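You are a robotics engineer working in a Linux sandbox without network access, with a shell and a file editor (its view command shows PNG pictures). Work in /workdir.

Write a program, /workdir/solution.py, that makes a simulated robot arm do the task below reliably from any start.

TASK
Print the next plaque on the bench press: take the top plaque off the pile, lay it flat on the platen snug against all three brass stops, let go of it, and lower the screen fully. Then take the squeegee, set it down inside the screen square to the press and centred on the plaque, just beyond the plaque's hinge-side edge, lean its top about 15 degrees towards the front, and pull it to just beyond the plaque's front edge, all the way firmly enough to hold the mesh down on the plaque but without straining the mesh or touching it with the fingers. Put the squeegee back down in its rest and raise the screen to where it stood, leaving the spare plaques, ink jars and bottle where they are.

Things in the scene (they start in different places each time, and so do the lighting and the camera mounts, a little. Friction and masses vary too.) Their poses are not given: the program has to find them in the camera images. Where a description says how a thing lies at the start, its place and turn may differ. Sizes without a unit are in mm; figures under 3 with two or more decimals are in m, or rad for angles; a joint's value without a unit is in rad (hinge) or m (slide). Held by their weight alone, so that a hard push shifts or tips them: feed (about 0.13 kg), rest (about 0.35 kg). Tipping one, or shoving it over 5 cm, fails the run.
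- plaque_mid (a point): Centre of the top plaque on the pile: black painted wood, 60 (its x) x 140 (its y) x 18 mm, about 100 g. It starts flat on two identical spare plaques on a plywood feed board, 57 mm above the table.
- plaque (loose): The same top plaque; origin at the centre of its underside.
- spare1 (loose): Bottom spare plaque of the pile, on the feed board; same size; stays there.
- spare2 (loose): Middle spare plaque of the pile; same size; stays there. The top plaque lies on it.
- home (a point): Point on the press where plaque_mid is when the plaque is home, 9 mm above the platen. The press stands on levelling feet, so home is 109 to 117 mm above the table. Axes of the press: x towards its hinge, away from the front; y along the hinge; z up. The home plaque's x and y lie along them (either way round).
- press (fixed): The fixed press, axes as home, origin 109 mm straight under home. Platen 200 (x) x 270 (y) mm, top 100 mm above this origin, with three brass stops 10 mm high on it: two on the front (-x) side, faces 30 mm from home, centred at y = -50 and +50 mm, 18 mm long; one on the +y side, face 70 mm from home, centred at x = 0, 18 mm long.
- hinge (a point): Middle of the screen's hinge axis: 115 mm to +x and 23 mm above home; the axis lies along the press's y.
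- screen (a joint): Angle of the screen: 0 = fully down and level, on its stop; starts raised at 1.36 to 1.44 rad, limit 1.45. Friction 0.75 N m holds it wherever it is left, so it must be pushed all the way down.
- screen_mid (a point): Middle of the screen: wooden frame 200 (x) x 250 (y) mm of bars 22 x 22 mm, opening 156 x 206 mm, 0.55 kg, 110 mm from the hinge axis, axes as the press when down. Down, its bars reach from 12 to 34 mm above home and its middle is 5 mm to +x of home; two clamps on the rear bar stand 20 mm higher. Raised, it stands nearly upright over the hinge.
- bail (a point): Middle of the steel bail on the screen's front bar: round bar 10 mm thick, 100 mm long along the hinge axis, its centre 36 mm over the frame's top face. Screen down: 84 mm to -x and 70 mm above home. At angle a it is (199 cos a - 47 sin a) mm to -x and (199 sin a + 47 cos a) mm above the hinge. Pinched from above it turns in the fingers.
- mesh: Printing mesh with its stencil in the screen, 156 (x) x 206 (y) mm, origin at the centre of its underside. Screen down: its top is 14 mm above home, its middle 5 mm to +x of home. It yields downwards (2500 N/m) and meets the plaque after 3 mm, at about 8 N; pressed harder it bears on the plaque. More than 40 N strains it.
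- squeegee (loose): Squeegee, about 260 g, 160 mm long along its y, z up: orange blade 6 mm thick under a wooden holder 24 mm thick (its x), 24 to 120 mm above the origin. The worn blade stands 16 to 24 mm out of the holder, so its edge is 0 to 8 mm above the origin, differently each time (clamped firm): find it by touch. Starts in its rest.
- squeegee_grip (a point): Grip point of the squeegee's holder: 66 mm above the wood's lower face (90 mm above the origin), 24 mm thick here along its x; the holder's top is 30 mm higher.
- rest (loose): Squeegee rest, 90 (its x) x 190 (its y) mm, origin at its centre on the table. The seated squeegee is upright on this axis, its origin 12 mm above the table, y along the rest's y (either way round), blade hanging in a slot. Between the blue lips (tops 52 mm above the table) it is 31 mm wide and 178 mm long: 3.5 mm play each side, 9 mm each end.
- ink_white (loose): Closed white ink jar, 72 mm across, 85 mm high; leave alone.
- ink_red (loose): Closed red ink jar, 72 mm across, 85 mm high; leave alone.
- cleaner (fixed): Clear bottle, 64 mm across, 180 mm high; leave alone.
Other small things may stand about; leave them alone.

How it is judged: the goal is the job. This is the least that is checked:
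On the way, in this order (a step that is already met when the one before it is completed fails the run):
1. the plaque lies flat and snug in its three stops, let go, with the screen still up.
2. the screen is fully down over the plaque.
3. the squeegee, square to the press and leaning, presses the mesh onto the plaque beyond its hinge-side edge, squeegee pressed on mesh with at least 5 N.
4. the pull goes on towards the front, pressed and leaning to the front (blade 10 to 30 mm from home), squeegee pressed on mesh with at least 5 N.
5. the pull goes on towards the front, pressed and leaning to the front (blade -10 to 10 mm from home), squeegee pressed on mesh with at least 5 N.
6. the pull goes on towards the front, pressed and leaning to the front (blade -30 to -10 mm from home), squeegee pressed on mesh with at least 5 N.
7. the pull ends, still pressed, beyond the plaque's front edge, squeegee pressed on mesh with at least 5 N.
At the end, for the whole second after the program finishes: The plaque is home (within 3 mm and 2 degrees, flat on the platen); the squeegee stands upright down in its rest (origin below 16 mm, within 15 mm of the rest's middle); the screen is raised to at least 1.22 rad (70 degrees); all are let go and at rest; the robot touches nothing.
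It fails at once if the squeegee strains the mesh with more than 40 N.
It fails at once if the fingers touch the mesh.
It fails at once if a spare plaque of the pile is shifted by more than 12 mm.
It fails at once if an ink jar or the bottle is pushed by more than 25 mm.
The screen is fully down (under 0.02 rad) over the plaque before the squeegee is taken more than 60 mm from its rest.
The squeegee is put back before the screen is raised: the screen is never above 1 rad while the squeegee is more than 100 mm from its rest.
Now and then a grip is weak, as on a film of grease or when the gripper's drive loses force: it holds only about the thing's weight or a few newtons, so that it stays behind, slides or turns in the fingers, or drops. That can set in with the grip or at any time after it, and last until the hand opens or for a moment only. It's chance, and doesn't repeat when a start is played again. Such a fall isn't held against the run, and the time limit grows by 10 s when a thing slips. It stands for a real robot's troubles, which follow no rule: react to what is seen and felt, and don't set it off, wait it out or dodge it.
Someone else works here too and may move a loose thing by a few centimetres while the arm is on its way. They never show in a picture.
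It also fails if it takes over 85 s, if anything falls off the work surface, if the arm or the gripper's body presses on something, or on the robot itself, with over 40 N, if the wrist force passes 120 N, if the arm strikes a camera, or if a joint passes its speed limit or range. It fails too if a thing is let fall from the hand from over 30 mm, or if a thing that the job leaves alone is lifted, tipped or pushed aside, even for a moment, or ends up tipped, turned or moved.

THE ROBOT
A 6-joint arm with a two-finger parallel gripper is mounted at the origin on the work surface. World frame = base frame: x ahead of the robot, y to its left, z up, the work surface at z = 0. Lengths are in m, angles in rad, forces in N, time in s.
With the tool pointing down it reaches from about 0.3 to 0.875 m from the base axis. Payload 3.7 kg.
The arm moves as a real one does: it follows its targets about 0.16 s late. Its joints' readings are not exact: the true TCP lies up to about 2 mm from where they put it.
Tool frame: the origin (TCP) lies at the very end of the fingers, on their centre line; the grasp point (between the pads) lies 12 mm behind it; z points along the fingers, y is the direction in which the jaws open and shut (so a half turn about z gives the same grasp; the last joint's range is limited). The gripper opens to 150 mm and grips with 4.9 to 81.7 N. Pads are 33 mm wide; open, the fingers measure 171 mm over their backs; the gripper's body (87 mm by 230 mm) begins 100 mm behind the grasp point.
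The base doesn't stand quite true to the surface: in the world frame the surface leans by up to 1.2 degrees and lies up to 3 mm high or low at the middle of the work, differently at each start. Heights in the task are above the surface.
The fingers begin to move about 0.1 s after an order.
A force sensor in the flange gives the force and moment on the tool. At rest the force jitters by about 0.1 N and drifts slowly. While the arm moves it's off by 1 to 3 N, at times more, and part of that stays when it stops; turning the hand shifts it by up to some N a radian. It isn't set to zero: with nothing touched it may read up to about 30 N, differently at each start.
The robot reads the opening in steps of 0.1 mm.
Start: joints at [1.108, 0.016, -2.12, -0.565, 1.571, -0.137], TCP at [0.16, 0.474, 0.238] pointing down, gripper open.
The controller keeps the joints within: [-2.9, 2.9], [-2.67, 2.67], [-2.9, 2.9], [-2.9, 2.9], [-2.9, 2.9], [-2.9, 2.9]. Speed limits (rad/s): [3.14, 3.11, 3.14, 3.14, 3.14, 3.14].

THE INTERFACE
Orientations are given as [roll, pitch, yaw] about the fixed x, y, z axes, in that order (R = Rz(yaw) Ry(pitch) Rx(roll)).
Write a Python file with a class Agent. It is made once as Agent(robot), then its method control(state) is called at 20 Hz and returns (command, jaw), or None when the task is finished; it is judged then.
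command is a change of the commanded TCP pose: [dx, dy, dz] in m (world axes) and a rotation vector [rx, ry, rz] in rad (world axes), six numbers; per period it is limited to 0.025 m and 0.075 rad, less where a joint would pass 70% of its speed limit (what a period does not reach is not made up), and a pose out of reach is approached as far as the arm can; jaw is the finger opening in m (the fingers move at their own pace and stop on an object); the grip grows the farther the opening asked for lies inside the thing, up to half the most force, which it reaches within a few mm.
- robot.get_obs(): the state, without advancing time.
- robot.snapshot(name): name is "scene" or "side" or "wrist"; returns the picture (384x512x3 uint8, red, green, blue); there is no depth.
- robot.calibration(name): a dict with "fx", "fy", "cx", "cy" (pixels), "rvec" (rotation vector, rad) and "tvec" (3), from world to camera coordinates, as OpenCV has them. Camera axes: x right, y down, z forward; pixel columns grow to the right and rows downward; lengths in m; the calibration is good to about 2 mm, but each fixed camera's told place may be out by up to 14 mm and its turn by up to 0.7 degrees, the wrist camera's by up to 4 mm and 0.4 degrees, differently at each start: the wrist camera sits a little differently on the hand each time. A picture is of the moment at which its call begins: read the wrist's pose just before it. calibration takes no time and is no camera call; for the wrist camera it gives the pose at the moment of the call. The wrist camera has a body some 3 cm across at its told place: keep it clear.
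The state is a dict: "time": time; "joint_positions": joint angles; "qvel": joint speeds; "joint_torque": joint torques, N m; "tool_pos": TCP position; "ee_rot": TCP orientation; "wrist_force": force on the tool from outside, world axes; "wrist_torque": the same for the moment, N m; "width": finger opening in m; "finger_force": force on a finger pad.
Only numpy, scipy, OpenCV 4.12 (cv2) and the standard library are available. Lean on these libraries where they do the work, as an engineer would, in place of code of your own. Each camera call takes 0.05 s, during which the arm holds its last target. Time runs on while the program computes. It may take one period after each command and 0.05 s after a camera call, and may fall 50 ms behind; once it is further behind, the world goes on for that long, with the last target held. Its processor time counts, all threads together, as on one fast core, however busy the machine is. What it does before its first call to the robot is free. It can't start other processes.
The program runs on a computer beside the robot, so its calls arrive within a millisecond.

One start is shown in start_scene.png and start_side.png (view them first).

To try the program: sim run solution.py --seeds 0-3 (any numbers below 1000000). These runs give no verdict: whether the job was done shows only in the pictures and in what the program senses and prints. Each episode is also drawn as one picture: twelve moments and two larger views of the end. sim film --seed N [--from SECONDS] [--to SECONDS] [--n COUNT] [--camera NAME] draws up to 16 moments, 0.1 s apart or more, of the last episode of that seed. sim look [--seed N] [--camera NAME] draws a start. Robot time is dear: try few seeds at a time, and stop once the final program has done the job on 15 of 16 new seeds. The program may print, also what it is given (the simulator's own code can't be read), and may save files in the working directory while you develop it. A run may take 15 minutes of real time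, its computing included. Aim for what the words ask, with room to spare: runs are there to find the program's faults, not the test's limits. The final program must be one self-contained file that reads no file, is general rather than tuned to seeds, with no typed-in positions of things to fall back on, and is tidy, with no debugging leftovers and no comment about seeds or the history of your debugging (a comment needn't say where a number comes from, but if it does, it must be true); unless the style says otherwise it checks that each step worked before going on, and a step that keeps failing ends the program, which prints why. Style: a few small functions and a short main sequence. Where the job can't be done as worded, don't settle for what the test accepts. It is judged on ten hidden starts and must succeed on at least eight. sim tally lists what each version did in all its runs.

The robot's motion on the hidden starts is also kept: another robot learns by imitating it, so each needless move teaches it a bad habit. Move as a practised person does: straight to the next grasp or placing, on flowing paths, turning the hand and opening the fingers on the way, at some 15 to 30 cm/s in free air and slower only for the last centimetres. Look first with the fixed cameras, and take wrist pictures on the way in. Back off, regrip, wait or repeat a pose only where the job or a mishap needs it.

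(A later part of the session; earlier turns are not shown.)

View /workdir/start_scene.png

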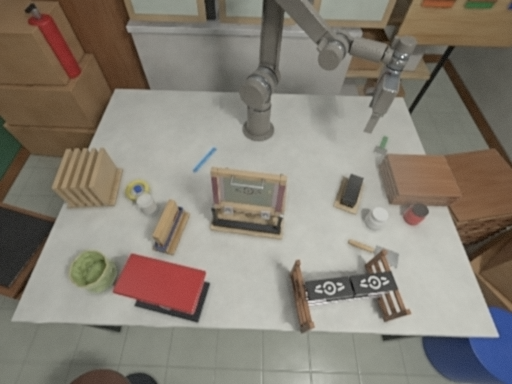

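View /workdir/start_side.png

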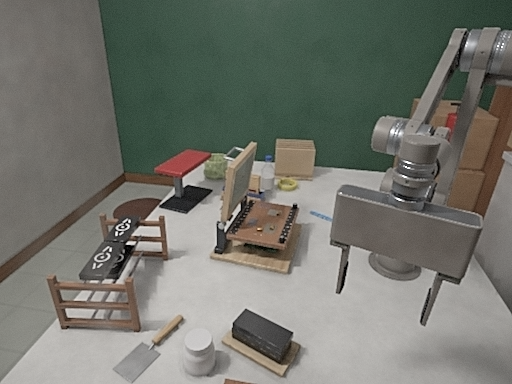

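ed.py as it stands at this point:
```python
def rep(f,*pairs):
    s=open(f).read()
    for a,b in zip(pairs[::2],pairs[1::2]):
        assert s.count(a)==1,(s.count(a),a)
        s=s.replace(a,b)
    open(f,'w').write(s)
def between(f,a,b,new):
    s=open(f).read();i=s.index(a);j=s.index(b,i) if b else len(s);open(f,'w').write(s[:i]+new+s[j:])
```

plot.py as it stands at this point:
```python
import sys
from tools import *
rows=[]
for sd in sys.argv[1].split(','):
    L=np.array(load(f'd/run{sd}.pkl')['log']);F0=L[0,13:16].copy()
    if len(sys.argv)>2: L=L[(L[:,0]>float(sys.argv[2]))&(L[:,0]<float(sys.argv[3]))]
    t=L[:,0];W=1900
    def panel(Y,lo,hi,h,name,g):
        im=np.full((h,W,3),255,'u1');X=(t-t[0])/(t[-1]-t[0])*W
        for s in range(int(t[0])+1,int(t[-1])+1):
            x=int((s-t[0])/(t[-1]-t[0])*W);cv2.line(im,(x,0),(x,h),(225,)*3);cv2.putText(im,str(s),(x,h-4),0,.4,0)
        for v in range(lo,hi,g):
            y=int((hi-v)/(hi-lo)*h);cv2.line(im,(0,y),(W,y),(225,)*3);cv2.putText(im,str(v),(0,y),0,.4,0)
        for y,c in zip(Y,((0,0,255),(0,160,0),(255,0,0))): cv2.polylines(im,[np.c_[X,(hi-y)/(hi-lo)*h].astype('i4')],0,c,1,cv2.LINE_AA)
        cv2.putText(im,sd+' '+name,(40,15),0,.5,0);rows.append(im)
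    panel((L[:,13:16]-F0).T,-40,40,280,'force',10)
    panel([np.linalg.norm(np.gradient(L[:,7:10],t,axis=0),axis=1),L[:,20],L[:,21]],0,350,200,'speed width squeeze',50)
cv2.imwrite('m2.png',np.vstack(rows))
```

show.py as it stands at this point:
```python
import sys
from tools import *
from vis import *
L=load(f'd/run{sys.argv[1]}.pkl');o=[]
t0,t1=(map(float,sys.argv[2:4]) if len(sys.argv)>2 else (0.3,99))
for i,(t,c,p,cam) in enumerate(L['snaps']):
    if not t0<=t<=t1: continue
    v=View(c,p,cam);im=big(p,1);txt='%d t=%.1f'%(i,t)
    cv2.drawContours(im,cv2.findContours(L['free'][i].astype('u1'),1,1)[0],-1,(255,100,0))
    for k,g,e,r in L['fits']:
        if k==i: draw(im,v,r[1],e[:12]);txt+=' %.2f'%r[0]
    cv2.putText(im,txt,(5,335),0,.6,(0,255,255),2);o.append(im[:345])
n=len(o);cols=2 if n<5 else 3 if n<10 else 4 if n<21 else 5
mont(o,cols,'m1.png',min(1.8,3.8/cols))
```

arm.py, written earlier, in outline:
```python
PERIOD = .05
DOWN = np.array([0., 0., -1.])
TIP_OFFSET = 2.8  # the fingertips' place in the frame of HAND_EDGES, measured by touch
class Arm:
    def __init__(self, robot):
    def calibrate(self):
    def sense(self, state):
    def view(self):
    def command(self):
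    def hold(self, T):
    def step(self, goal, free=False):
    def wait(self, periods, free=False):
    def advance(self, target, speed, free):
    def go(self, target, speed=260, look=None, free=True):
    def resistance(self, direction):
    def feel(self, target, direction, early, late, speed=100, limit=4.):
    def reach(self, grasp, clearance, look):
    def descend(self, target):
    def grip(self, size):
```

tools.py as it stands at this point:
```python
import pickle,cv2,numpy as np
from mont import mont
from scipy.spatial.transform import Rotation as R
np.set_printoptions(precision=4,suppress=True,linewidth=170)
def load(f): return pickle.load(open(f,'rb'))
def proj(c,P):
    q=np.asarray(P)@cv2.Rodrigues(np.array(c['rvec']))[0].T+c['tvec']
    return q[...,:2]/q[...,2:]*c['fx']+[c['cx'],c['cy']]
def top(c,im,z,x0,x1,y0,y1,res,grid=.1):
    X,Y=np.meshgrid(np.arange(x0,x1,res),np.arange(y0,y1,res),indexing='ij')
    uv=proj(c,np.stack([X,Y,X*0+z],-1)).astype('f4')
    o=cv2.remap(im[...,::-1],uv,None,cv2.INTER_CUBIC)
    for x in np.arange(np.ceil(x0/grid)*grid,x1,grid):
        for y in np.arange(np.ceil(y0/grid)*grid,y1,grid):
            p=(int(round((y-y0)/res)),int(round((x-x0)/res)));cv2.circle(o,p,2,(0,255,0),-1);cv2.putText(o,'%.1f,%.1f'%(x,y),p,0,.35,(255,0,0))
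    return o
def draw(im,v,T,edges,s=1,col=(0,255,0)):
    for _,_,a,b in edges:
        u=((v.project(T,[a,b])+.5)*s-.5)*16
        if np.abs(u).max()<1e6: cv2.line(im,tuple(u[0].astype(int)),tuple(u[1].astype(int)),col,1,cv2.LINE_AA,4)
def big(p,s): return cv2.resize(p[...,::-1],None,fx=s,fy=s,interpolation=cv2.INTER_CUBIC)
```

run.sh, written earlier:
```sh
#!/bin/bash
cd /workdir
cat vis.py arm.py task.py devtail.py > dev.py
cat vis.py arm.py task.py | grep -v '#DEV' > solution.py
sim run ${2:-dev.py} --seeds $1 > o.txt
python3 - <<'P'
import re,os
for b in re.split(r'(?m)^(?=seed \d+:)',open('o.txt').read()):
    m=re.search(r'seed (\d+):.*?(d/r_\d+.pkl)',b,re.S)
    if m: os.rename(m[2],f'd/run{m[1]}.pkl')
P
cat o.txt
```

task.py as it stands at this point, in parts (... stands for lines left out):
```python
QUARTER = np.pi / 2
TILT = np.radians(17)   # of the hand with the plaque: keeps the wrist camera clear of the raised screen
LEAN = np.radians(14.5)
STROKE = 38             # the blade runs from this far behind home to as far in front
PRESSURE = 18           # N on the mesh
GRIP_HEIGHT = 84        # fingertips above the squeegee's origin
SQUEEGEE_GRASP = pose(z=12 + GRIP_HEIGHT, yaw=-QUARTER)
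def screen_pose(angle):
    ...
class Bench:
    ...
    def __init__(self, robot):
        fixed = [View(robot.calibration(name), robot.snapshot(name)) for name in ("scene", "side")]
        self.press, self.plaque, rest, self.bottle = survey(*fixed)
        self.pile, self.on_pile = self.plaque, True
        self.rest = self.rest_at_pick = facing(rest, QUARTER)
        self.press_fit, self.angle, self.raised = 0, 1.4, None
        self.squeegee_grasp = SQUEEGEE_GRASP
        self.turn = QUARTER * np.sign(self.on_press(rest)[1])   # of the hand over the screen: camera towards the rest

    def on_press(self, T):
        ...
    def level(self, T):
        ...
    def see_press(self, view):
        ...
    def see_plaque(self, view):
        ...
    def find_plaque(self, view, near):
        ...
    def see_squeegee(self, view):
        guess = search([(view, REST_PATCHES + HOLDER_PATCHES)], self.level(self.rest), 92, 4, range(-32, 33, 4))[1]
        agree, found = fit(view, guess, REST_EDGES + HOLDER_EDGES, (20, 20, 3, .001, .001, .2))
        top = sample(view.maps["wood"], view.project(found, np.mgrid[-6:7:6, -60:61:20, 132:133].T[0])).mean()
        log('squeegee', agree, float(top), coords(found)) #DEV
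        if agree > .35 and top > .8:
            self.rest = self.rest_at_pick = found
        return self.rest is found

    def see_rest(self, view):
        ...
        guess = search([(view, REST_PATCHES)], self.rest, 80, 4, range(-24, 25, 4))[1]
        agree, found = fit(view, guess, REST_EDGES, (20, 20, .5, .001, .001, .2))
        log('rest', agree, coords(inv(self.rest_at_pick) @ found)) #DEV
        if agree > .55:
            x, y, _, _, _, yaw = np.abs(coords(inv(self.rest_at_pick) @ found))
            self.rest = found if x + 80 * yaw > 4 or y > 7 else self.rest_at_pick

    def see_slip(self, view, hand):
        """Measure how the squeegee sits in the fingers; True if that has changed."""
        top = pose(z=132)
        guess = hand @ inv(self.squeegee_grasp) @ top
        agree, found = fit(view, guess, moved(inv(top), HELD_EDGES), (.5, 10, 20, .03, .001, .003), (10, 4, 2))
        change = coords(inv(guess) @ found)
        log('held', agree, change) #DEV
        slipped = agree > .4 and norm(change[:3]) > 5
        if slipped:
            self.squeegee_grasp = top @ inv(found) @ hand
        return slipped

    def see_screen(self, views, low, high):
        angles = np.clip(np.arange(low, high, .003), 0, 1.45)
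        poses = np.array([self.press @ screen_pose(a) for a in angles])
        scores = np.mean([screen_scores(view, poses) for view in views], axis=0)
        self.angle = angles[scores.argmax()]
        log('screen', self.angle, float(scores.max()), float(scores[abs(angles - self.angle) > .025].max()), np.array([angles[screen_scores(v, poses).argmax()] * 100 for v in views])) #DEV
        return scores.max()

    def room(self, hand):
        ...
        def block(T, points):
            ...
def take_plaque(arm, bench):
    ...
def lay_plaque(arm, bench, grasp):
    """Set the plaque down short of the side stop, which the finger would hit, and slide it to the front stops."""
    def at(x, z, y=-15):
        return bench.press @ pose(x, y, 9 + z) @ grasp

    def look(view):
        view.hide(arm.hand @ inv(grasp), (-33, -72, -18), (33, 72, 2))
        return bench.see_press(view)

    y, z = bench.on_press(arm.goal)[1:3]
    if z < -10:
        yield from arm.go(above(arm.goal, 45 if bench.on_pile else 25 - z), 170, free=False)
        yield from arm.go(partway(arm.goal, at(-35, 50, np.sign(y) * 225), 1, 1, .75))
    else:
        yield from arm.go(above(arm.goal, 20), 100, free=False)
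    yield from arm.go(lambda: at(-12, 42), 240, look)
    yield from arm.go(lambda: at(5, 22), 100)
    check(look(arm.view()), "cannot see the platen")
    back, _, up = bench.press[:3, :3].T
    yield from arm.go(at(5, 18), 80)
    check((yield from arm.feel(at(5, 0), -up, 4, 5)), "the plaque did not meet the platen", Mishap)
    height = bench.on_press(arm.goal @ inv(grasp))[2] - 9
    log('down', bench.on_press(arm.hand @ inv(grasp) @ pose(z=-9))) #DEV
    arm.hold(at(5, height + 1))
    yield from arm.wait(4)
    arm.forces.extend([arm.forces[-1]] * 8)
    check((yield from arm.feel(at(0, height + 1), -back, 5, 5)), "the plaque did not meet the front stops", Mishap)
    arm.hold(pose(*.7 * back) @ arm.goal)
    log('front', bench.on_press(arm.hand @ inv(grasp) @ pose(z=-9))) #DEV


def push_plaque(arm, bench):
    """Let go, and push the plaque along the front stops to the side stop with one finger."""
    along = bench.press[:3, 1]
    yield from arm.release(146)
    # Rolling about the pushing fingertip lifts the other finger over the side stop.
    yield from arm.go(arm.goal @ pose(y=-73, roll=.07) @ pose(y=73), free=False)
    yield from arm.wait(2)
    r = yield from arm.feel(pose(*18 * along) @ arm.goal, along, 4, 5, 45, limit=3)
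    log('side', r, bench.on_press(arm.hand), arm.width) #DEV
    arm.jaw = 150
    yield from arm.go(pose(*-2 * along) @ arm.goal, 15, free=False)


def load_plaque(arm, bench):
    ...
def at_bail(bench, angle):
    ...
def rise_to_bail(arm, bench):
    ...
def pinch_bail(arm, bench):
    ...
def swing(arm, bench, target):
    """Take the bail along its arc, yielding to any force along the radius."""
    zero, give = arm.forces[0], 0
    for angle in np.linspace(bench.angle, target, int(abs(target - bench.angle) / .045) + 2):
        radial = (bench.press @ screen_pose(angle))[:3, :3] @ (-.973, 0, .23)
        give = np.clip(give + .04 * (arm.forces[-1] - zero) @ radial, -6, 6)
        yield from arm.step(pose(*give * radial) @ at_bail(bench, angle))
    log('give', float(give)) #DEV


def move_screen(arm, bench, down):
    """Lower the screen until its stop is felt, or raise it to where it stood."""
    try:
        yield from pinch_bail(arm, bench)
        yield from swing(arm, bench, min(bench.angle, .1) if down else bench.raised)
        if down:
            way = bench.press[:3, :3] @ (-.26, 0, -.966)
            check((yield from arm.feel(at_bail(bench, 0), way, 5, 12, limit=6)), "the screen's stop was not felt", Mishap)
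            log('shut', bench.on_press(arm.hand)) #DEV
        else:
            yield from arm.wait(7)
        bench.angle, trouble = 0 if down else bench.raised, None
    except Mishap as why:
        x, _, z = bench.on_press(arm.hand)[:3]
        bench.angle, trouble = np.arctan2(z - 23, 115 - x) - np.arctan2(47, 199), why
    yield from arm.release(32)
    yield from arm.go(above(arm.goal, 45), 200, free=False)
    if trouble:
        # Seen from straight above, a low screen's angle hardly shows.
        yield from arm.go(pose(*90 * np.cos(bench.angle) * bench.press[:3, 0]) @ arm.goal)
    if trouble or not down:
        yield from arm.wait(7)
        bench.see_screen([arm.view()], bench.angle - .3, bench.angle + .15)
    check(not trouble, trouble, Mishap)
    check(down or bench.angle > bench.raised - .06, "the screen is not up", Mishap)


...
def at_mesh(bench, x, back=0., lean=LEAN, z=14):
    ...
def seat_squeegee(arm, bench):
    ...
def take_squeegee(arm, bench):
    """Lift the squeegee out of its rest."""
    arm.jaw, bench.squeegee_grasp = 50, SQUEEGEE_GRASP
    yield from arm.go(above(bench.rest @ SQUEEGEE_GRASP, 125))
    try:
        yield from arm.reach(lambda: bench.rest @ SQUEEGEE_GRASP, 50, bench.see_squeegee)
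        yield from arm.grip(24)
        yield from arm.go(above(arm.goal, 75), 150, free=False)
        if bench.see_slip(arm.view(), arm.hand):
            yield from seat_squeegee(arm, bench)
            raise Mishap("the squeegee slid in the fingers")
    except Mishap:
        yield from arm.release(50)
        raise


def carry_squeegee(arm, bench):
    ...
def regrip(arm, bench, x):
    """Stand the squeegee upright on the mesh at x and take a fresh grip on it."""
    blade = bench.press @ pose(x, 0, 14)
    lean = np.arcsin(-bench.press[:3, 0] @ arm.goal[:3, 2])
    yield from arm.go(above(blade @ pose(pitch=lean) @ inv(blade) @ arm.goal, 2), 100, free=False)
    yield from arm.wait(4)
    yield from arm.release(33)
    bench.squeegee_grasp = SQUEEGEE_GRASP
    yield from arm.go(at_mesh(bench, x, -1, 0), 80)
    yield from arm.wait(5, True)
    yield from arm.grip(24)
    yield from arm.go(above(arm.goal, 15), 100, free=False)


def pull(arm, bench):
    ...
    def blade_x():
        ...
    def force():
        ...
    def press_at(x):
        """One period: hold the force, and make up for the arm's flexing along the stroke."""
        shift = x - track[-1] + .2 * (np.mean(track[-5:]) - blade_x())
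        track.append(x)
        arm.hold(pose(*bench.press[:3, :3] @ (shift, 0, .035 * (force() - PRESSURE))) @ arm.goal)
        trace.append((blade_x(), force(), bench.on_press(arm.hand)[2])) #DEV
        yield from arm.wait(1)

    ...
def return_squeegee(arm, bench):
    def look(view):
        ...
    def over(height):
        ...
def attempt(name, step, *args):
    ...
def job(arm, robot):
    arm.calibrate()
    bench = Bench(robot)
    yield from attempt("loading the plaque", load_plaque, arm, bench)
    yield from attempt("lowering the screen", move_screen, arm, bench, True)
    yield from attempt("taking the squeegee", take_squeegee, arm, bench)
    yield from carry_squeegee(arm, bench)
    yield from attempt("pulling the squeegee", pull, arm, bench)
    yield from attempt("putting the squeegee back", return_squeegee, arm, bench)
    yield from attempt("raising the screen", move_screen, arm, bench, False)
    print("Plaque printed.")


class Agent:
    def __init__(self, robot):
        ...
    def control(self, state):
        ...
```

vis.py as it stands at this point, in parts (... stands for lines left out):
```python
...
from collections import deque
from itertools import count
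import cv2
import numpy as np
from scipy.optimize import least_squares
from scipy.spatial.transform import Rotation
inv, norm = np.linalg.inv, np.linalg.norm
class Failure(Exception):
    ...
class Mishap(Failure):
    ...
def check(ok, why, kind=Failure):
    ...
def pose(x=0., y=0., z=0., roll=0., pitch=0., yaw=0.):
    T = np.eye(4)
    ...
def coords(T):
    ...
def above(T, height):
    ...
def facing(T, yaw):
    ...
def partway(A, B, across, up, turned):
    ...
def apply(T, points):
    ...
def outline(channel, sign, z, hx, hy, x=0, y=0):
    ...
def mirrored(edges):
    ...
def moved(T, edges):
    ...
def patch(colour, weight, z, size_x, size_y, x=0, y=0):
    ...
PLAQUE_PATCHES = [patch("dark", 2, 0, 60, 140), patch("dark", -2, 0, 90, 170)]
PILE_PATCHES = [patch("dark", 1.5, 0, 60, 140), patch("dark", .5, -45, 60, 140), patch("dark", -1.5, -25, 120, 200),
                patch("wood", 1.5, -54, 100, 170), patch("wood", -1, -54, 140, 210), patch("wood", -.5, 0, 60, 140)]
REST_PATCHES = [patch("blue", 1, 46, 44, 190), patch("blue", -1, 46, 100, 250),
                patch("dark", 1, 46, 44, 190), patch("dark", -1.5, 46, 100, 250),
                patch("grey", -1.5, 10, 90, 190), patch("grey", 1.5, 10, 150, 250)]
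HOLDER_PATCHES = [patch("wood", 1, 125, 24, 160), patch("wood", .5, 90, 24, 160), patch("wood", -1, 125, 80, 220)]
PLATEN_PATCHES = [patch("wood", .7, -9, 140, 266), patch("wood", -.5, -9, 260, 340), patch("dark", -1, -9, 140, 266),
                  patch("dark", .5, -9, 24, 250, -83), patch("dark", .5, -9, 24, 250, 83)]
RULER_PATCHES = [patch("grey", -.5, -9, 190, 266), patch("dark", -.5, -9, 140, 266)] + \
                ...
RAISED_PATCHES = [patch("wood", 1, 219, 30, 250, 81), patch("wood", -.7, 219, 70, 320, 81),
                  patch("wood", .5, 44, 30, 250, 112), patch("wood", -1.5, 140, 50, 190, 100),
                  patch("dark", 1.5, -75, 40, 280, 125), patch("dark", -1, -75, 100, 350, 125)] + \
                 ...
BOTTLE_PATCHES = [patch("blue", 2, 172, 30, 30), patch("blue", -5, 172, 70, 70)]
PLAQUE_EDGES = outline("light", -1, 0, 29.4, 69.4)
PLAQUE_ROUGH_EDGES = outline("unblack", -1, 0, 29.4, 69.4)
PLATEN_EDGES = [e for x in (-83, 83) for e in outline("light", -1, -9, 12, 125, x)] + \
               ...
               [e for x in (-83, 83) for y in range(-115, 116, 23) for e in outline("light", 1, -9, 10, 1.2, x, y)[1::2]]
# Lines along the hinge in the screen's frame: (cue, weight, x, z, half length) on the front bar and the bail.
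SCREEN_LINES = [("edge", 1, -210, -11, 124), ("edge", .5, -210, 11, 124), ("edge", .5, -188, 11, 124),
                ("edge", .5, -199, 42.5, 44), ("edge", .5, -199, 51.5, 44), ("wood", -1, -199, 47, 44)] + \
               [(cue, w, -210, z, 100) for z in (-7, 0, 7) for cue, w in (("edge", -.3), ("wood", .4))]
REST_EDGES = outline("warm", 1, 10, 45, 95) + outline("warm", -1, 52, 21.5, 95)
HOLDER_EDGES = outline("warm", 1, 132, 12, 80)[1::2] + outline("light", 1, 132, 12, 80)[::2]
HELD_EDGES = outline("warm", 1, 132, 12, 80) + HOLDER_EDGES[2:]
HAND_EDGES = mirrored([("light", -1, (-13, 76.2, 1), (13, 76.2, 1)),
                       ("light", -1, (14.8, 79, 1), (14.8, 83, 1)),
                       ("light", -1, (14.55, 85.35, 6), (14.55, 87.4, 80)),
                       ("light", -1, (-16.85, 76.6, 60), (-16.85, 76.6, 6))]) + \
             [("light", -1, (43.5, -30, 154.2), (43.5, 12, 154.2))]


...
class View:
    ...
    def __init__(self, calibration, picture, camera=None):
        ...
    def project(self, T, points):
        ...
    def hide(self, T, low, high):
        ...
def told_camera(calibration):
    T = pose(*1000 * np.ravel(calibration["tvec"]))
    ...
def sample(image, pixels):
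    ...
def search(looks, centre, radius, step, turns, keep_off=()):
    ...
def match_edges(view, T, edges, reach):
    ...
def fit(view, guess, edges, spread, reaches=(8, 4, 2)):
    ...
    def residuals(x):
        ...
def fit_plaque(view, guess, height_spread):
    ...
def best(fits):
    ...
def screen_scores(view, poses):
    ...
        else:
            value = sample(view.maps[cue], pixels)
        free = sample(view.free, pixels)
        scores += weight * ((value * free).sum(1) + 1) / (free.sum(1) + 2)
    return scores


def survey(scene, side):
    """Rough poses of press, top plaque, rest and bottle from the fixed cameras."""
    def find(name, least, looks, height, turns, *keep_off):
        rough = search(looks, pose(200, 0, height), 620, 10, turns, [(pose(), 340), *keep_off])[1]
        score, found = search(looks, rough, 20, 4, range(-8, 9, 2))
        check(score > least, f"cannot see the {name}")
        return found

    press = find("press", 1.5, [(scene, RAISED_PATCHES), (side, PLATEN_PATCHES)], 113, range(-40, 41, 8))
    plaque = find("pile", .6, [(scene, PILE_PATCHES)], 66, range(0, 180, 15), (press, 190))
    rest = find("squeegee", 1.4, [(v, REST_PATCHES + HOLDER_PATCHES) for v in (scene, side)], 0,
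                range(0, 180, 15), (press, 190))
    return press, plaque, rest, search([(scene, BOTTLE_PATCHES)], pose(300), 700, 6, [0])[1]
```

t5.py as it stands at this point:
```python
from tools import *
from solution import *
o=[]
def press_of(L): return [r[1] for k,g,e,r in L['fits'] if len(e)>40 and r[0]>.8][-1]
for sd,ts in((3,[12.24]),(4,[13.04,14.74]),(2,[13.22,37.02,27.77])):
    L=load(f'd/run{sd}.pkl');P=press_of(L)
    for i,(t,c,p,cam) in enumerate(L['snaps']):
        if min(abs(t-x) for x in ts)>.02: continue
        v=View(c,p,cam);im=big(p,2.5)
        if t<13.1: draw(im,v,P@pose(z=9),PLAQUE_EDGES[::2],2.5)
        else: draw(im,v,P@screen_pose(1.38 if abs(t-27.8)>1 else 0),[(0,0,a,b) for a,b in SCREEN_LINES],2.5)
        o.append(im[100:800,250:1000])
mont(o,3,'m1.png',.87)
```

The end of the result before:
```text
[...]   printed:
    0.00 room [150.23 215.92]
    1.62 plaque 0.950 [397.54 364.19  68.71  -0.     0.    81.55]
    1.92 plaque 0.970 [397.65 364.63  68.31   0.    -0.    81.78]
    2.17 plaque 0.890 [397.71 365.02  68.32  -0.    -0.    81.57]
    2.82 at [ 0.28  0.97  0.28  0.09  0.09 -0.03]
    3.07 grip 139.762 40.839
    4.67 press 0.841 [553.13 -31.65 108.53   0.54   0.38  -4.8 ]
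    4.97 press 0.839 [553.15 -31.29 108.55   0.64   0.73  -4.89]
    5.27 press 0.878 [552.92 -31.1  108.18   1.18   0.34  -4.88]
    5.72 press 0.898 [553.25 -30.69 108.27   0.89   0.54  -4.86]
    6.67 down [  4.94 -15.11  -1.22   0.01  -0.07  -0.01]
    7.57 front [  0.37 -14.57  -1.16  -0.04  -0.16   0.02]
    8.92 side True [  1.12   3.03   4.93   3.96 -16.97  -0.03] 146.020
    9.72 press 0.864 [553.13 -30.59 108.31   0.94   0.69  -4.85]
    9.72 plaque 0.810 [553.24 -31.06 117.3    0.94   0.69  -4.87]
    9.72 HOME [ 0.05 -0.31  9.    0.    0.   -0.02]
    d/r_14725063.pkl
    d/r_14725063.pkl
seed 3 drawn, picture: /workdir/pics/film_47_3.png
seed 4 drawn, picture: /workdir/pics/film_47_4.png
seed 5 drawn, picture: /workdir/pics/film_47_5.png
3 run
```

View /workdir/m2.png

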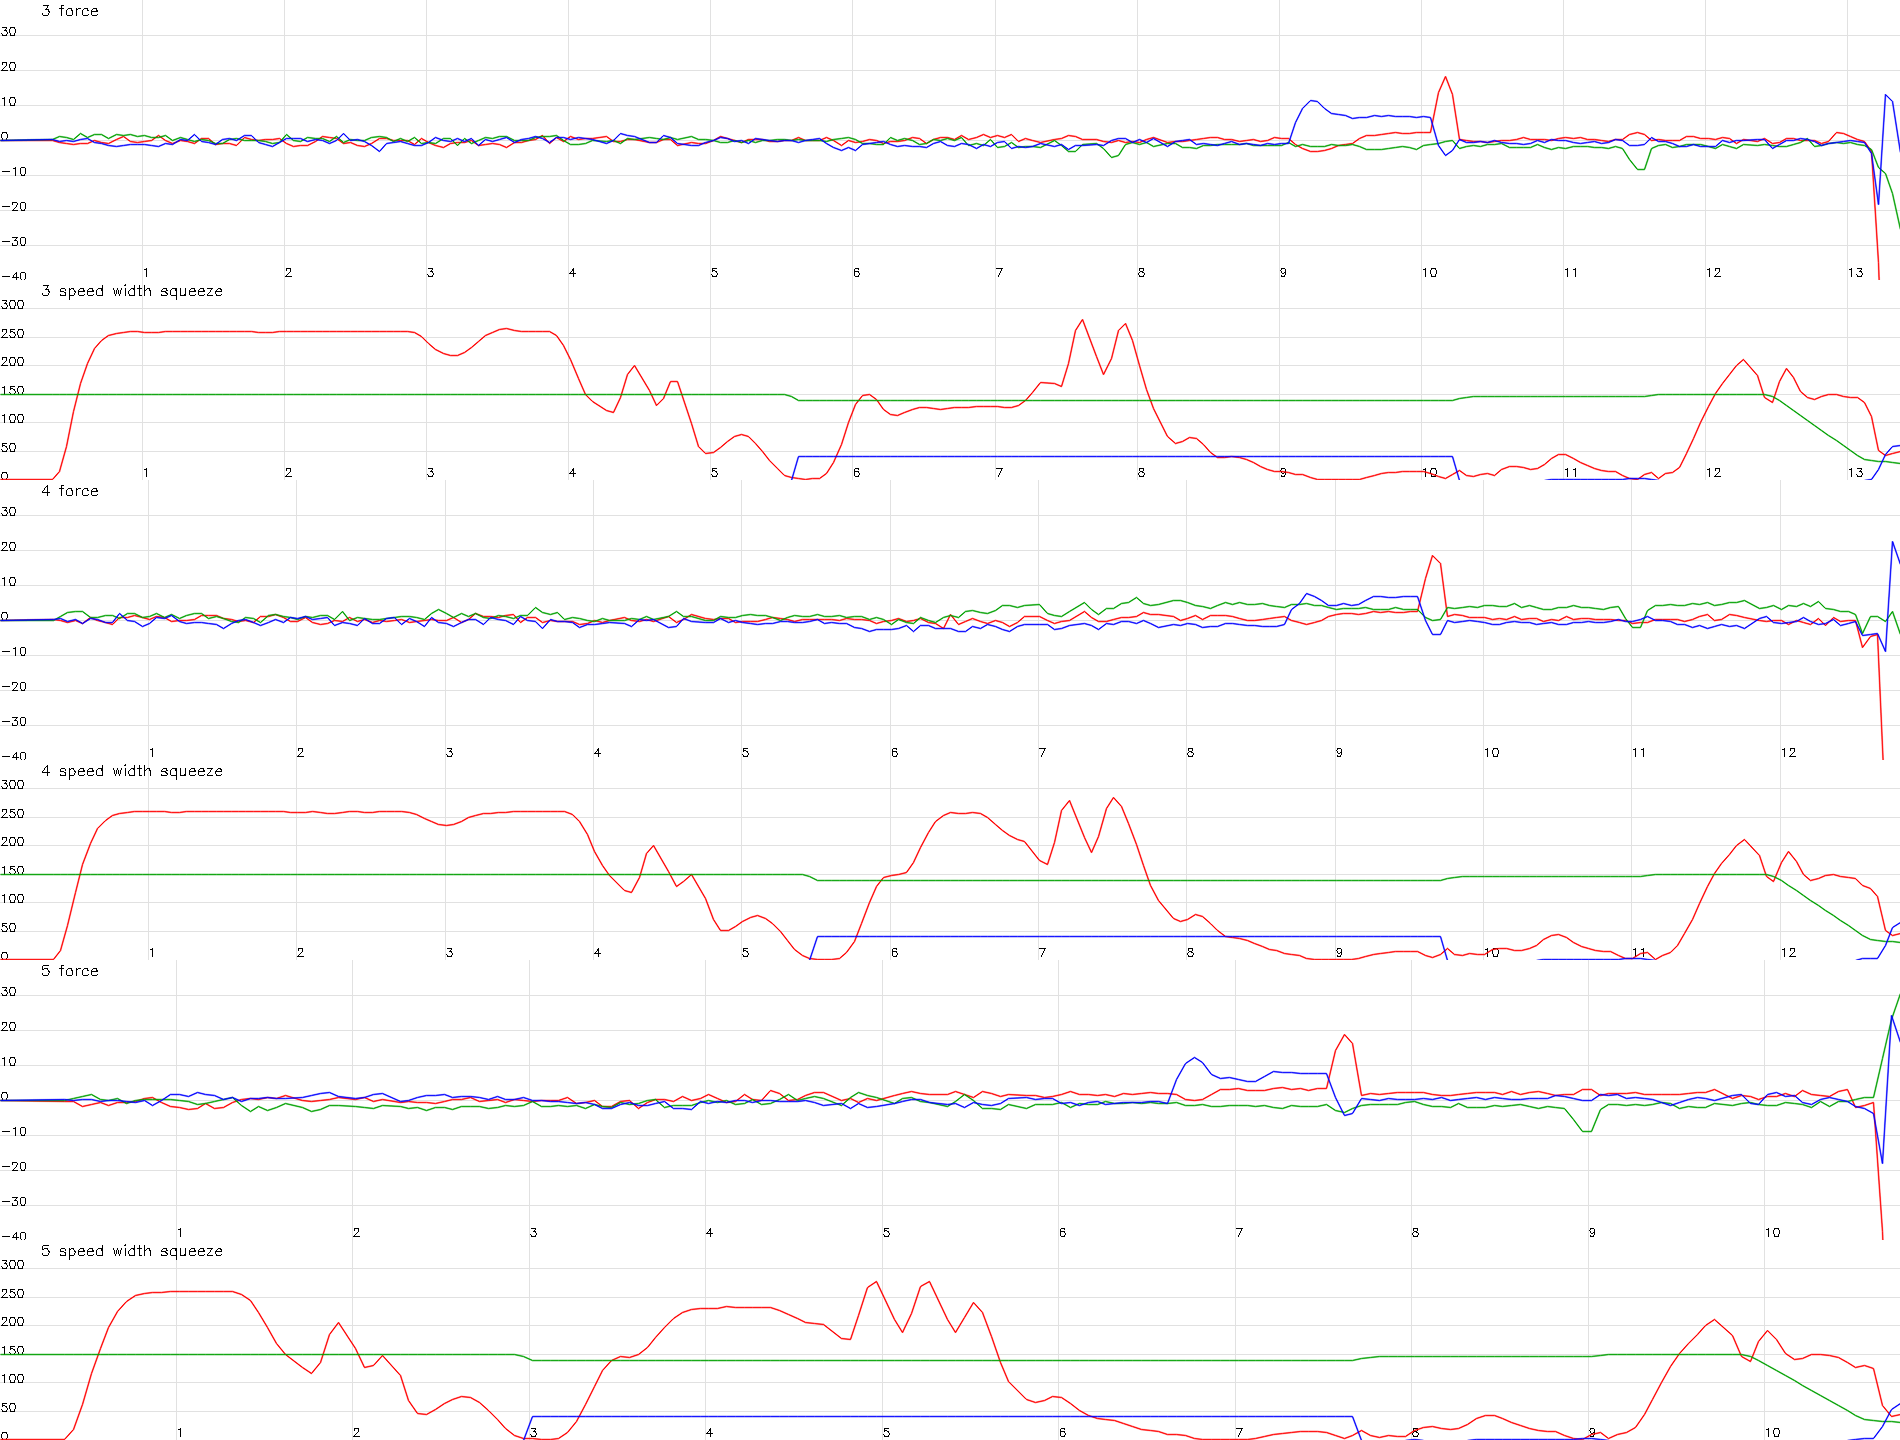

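```bash
cd /workdir; python3 - <<'E'
from ed import *
rep('task.py','''    yield from attempt("lowering''','''    yield from rise_to_bail(arm, bench)
    yield from attempt("lowering''')
rep('arm.py','''        lately =''','''        check(not free or norm(self.forces[-1] - self.forces[0]) < 45, "the hand ran into something")
        lately =''')
E
./run.sh 5; python3 plot.py 5; python3 show.py 5 9 99
```

View /workdir/m2.png

View /workdir/m1.png

```text
seed 5: ran (38.28 s, 0.18 s of it while the program computed)
  peaks (forces smoothed over 0.04 s; joint_speed as a share of its limit): {'wrist_N': 42.16, 'joint_speed': 0.52}
  printed:
    0.00 room [150.23 215.92]
    1.63 plaque 0.940 [397.52 364.2   68.62  -0.    -0.    81.5 ]
    1.93 plaque 0.960 [397.65 364.66  68.28   0.    -0.    81.75]
    2.18 plaque 0.860 [397.69 365.13  68.05  -0.    -0.    81.61]
    2.83 at [ 0.28  0.97  0.26  0.09  0.09 -0.02]
    3.08 grip 139.762 40.842
    4.68 press 0.812 [553.06 -31.78 108.15   0.61   0.15  -4.72]
    4.98 press 0.828 [551.15 -54.32 107.89   0.68   0.49  -4.83]
    5.28 press 0.854 [553.01 -31.1  108.12   1.15   0.35  -4.86]
    5.73 press 0.885 [553.22 -30.68 108.18   0.86   0.49  -4.85]
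    6.73 down [  4.99 -14.97  -1.95   0.03  -0.08  -0.  ]
    9.03 find 0.000 [-188.1   330.57  -47.49    0.      0.      0.  ] [-188.1   380.57  -47.49]
    9.03 find 0.300 [  3.4  -38.74 -62.38  -0.    -0.    -0.66] (np.float64(-3.8240046637423575), np.float64(-13.536197230741827), np.float64(-95.48699480212126))
    9.03 find 0.670 [ -0.36 -15.18   9.     0.     0.    -0.24] (0, 0, 9)
    9.03 MISHAP
    loading the plaque: the plaque did not meet the front stops
    9.03 room [33.86  0.  ]
    9.68 plaque 0.750 [552.34 -45.83 116.94   0.86   0.5   -5.21]
    10.33 at [ 0.22  0.29  1.55 -0.01  0.02  0.  ]
    10.58 grip 139.613 40.839
    11.23 press 0.885 [553.23 -30.69 108.24   0.85   0.53  -4.85]
    12.33 down [  4.94 -15.59  -0.99   0.    -0.02  -0.03]
    13.18 front [  0.35 -15.     1.17   0.04  -0.02  -0.  ]
    14.58 side True [ -5.7    3.08  10.84   3.91 -16.96  -0.05] 146.020
    15.38 press 0.883 [553.04 -30.63 108.41   0.9    0.72  -4.83]
    15.38 plaque 0.810 [553.85 -31.11 117.39   0.9    0.73  -5.36]
    15.38 HOME [ 0.73 -0.27  9.   -0.    0.   -0.54]
    16.88 screen 1.355 3.192 1.622 [135.5 135.5]
    17.93 at [-0.43  0.12  1.36 -0.1   0.01 -0.11]
    18.28 grip 9.536 40.850
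    19.73 give 0.144
    21.23 shut [-83.18   0.73  47.59   0.49   0.05 -89.98]
    23.28 squeegee 0.534 1.000 [ 441.13 -332.17  -12.02    0.79   -0.84   80.36]
    23.68 squeegee 0.373 1.000 [ 441.3  -332.18  -12.43    0.79   -0.83   80.36]
    25.08 grip 23.840 40.761
    25.58 held 0.400 [-4.29 -4.47 24.11 -0.09 -0.   -0.1 ]
    27.08 held 0.308 [ 0.82 -2.93 -2.18 -0.22  0.    0.05]
    29.53 touch [ 0.1  -0.61 -6.65  0.64 -0.07 -0.08]
    31.23 PULL x 39.102 39.102 -40.608 F 14.922 18.564 dz -0.752
    32.73 held 0.577 [-0.3  -2.42  4.42  0.06 -0.   -0.03]
    32.73 rest 0.546 [ 2.27 -0.2  -0.1  -0.    0.    0.14]
    33.03 held 0.615 [-0.04  0.13 -0.7  -0.41 -0.    0.01]
    33.03 rest 0.519 [ 1.23  0.14 -0.03 -0.   -0.    0.1 ]
    33.58 held 0.440 [-4.77 -0.06 21.42 -0.06 -0.    0.  ]
    33.58 rest 0.667 [ 0.37 -0.27 -0.07 -0.   -0.   -0.11]
    34.43 seat True [ 0.07 -1.48 25.42 -0.23 -0.18  0.1 ]
    34.83 MISHAP
    putting the squeegee back: the squeegee caught on the rest's lips
    34.83 held 0.240 [ 0.3  -0.2   5.67 -0.02  0.    0.03]
    34.83 rest 0.784 [ 2.55 -1.54 -0.04 -0.    0.   -0.01]
    35.18 held 0.400 [-1.4  -0.09  7.11  0.09 -0.   -0.02]
    35.18 rest 0.731 [ 2.49 -1.42 -0.04 -0.   -0.   -0.06]
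    35.78 seat True [-0.12 -0.06 25.27 -0.03  0.01  0.01]
    36.18 MISHAP
    putting the squeegee back: the squeegee caught on the rest's lips
    36.18 held 0.400 [ 0.35 -1.36  1.39 -0.3   0.    0.04]
    36.18 rest 0.784 [ 3.05 -1.64 -0.09 -0.   -0.   -0.08]
    36.53 held 0.440 [-3.02  0.03 15.65  0.02 -0.   -0.01]
    36.53 rest 0.750 [ 3.04 -1.45 -0.04 -0.   -0.   -0.15]
    36.88 seat True [-0.75 -1.4  58.74  0.    0.05 -0.02]
    36.98 MISHAP
    putting the squeegee back: the squeegee caught on the rest's lips
    Stopped: putting the squeegee back keeps failing
    d/r_14725063.pkl
seed 5 drawn, picture: /workdir/pics/film_48_5.png
1 run
```

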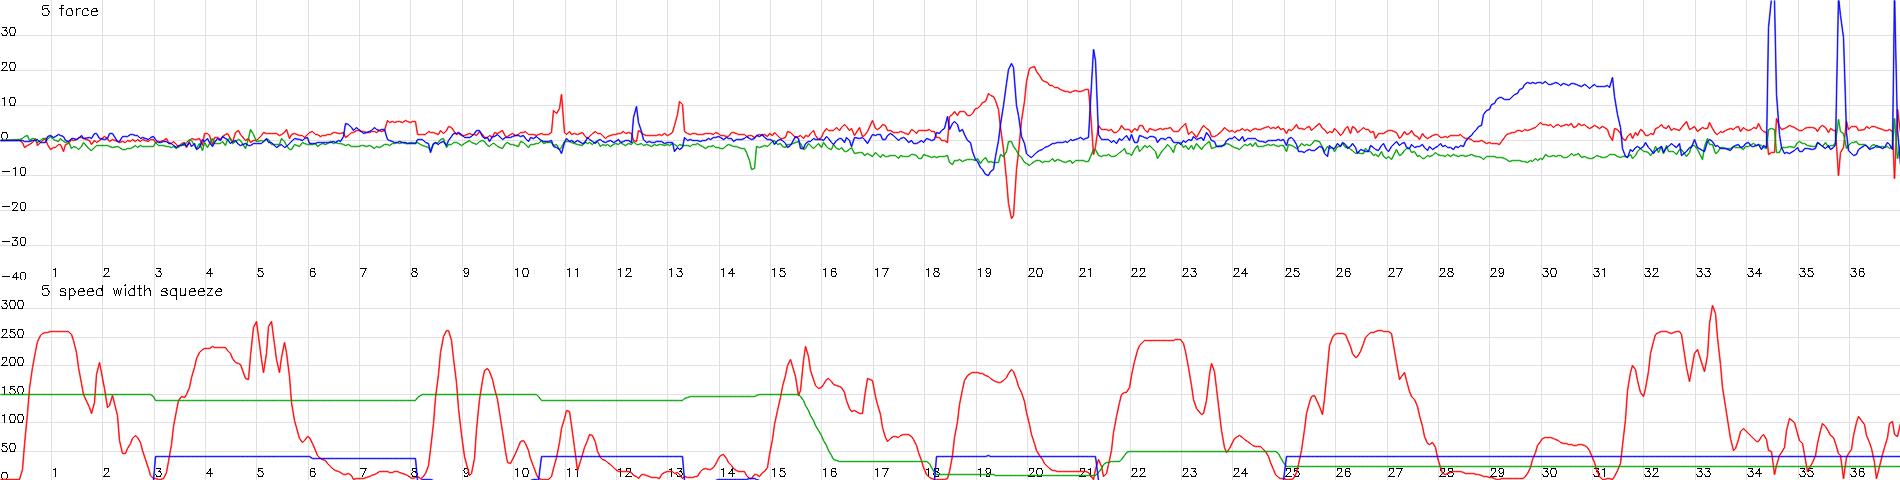

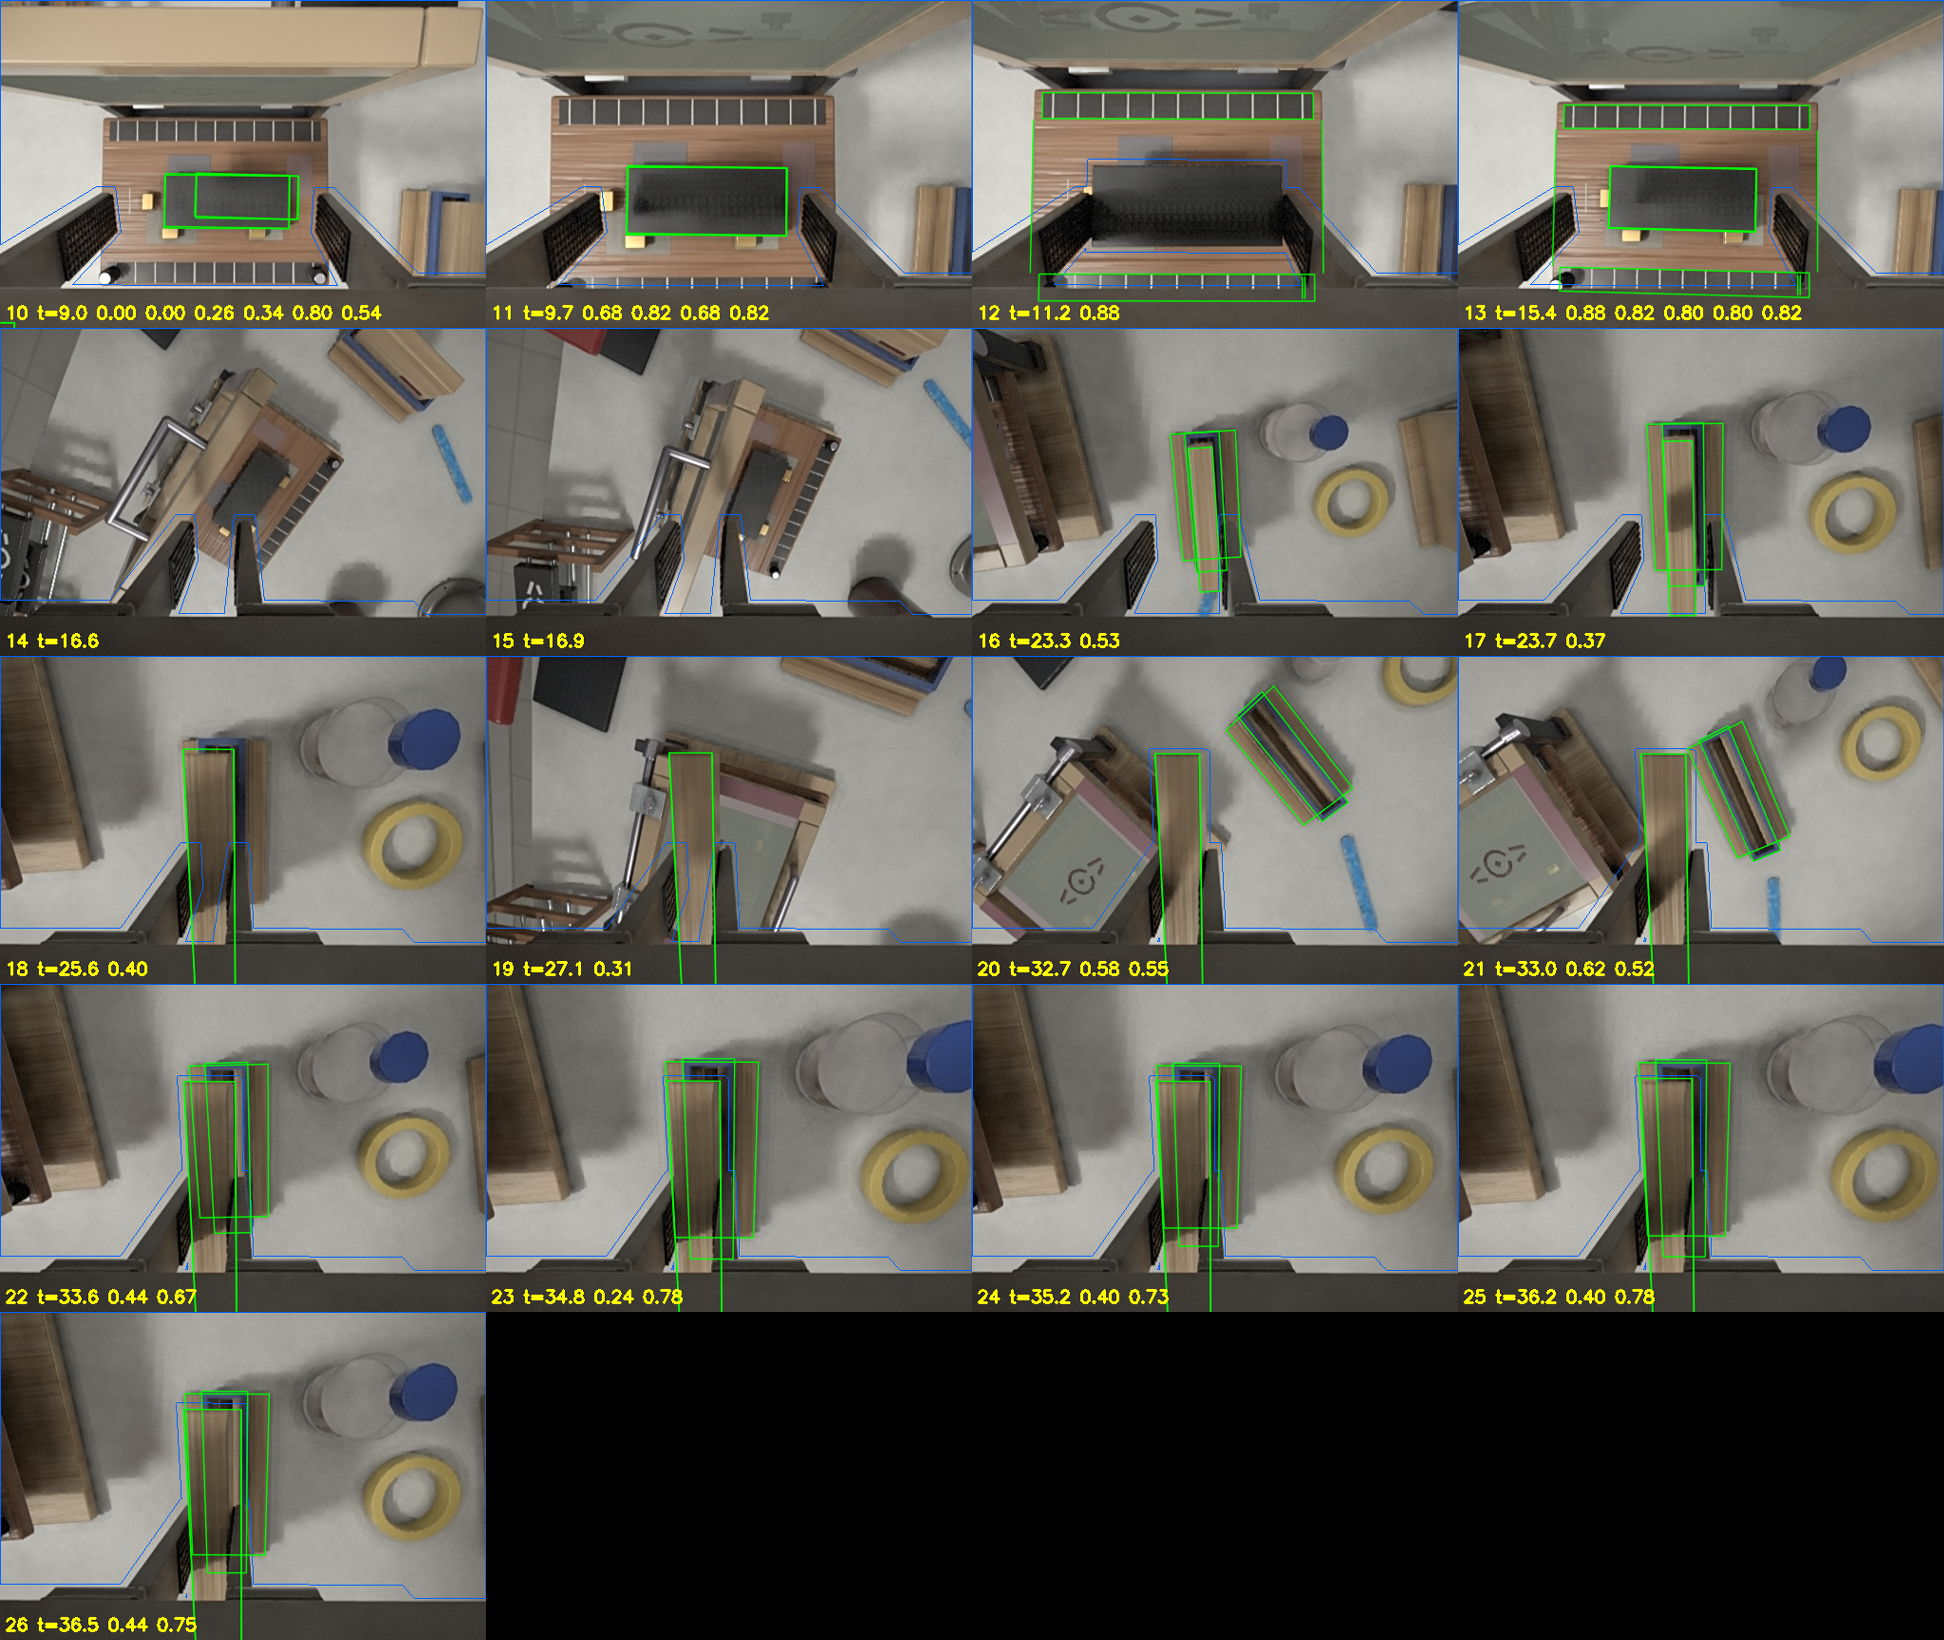

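```bash
cd /workdir; python3 - <<'E'
from ed import *
rep('vis.py','HELD_EDGES = outline("warm", 1, 132, 12, 80) + HOLDER_EDGES[2:]\n','',
'def survey(','''def grain(view, hand, x, heights):
    """The wood grain across the top of the held squeegee near x, for each height it might be at in the hand."""
    grid = np.meshgrid(np.linspace(x - 14, x + 14, 20), np.linspace(-10.5, 10.5, 42), heights, indexing="ij")
    profiles = sample(view.maps["light"], view.project(hand, np.stack(grid, -1)).reshape(20, -1, 2))
    slopes = np.diff(profiles.mean(0).reshape(42, -1), axis=0)
    slopes -= slopes.mean(0)
    return slopes / (norm(slopes, axis=0) + 1e-6)


def survey(''')
between('task.py','    def see_slip','    def see_screen','''    def note_grip(self, view, hand):
        self.squeegee_grasp = SQUEEGEE_GRASP
        self.grain = {x: grain(view, hand, x, [120 - GRIP_HEIGHT])[:, 0] for x in (0, 58)}

    def see_slip(self, view, hand):
        """Measure how the squeegee has slid and turned since it was gripped; True if that has changed."""
        slides = np.arange(-35, 20, .5)
        match = np.array([g @ grain(view, hand, x, 120 - GRIP_HEIGHT + slides) for x, g in self.grain.items()])
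        middle, end = slides[match.argmax(1)]
        turned = np.arctan2(end - middle, 58) * (abs(end - middle) > 3)
        grasp = SQUEEGEE_GRASP @ pose(z=18 - middle, pitch=turned) @ pose(z=-18)
        blade_shift = norm((inv(grasp) - inv(self.squeegee_grasp))[:3, 3])
        log('held', match.max(1), middle, end) #DEV
        if match.max(1).min() > .6 and blade_shift > 4:
            self.squeegee_grasp = grasp
        return self.squeegee_grasp is grasp

''')
rep('task.py','self.squeegee_grasp = SQUEEGEE_GRASP\n        self.turn','self.squeegee_grasp, self.grain = SQUEEGEE_GRASP, {}\n        self.turn',
'arm.jaw, bench.squeegee_grasp = 50, SQUEEGEE_GRASP','arm.jaw = 50',
'''        yield from arm.grip(24)
''','''        yield from arm.grip(24)
        bench.note_grip(arm.view(), arm.hand)
''','''    yield from arm.grip(24)
    yield from arm.go(above(arm.goal, 15)''','''    yield from arm.grip(24)
    bench.note_grip(arm.view(), arm.hand)
    yield from arm.go(above(arm.goal, 15)''',
'give + .04 *','give + .012 *',
'''    log('give', float(give)) #DEV
''','''    log('give', float(give)) #DEV
    return pose(*give * radial)
''','        yield from swing(','        give = yield from swing(',
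'''            check((yield from arm.feel(at_bail(bench, 0), way, 5, 12, limit=6)), "the screen's stop was not felt", Mishap)
''','''            shut = yield from arm.feel(give @ at_bail(bench, 0), way, 4, 12, limit=6)
            check(shut, "the screen's stop was not felt", Mishap)
''',
'.035 * (force() - PRESSURE)','.05 * (force() - PRESSURE)',
'''        guess = search([(view, REST_PATCHES + HOLDER_PATCHES)], self.level(self.rest), 92, 4, range(-32, 33, 4))[1]''','''        score, guess = search([(view, REST_PATCHES + HOLDER_PATCHES)], self.level(self.rest), 92, 4, range(-32, 33, 4))''',
"log('squeegee', agree,","log('squeegee', score, agree,",'agree > .35 and top','score > .8 and agree > .25 and top')
between('task.py','    check((yield from arm.feel(at(5, 0)','def push_plaque','''    landed = yield from arm.feel(at(5, 0), -up, 3, 4)
    height = bench.on_press(arm.goal @ inv(grasp))[2] - 9 + 1.3 if landed else 0
    log('down', landed, bench.on_press(arm.hand @ inv(grasp) @ pose(z=-9))) #DEV
    arm.hold(at(5, height))
    yield from arm.wait(4)
    arm.forces.extend([arm.forces[-1]] * 8)
    # In a weak grip the stops are not felt, as the plaque slides in the fingers; it is checked by sight afterwards.
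    stopped = yield from arm.feel(at(0, height), -back, 5, 4, limit=3)
    log('front', stopped, bench.on_press(arm.hand @ inv(grasp) @ pose(z=-9))) #DEV
    yield from arm.release(146)
    yield from arm.go(at(0, min(height, 0)), 60, free=False)


''')
rep('task.py','''    along = bench.press[:3, 1]
    yield from arm.release(146)
''','''    along = bench.press[:3, 1]
''','"""Let go, and push the','"""Push the','''"""Set the plaque down short of the side stop, which the finger would hit, and slide it to the front stops."""''','''"""Set the plaque down short of the side stop, which the finger would hit; slide it to the front stops; let go."""''')
E
cat vis.py arm.py task.py > lib.py; cat > t7.py <<'E'
from tools import *
import lib,sys
from lib import *
np.set_printoptions(precision=2)
lib.log=print
b=Bench.__new__(Bench)
for sd,a,z in((5,18,27),(2,13,20)):
  L=load(f'd/run{sd}.pkl')
  for i in range(a,z):
    t,c,p,cam=L['snaps'][i];v=View(c,p,cam);H=inv(cam)@L['mount']
    if i==a:b.note_grip(v,H)
    else:b.see_slip(v,H)
  b.see_slip(v,H@pose(z=10));print(coords(b.squeegee_grasp))
  b.see_slip(v,H@pose(z=18,pitch=.1)@pose(z=-18));print(coords(b.squeegee_grasp))
E
python3 t7.py
```

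```text
held [0.97 0.76] -3.5 -4.0
held [0.98 0.89] -0.5 -1.5
held [0.99 0.94] 0.5 -1.0
held [1.   0.99] 0.0 -0.5
held [1.   0.99] 0.0 -0.5
held [1.   0.99] 0.0 -0.5
held [1.   0.99] 0.5 0.0
held [1.   0.99] 0.5 0.0
held [1.   0.99] -9.5 -10.0
[  0.     0.   105.5    0.     0.    -1.57]
held [1.   0.99] 0.5 6.5
[-0.    1.85 95.6   0.    0.1  -1.57]
held [0.96 0.96] -2.5 -6.0
held [0.96 0.96] -3.5 -8.0
held [0.96 0.96] -1.5 -6.0
held [0.96 0.97] -0.5 -3.5
held [0.98 1.  ] 1.5 -1.0
held [0.99 1.  ] 0.5 -0.5
held [0.99 1.  ] -9.5 -10.5
[  0.     0.   105.5    0.     0.    -1.57]
held [0.99 1.  ] 0.5 5.5
[-0.    1.55 95.57  0.    0.09 -1.57]
```

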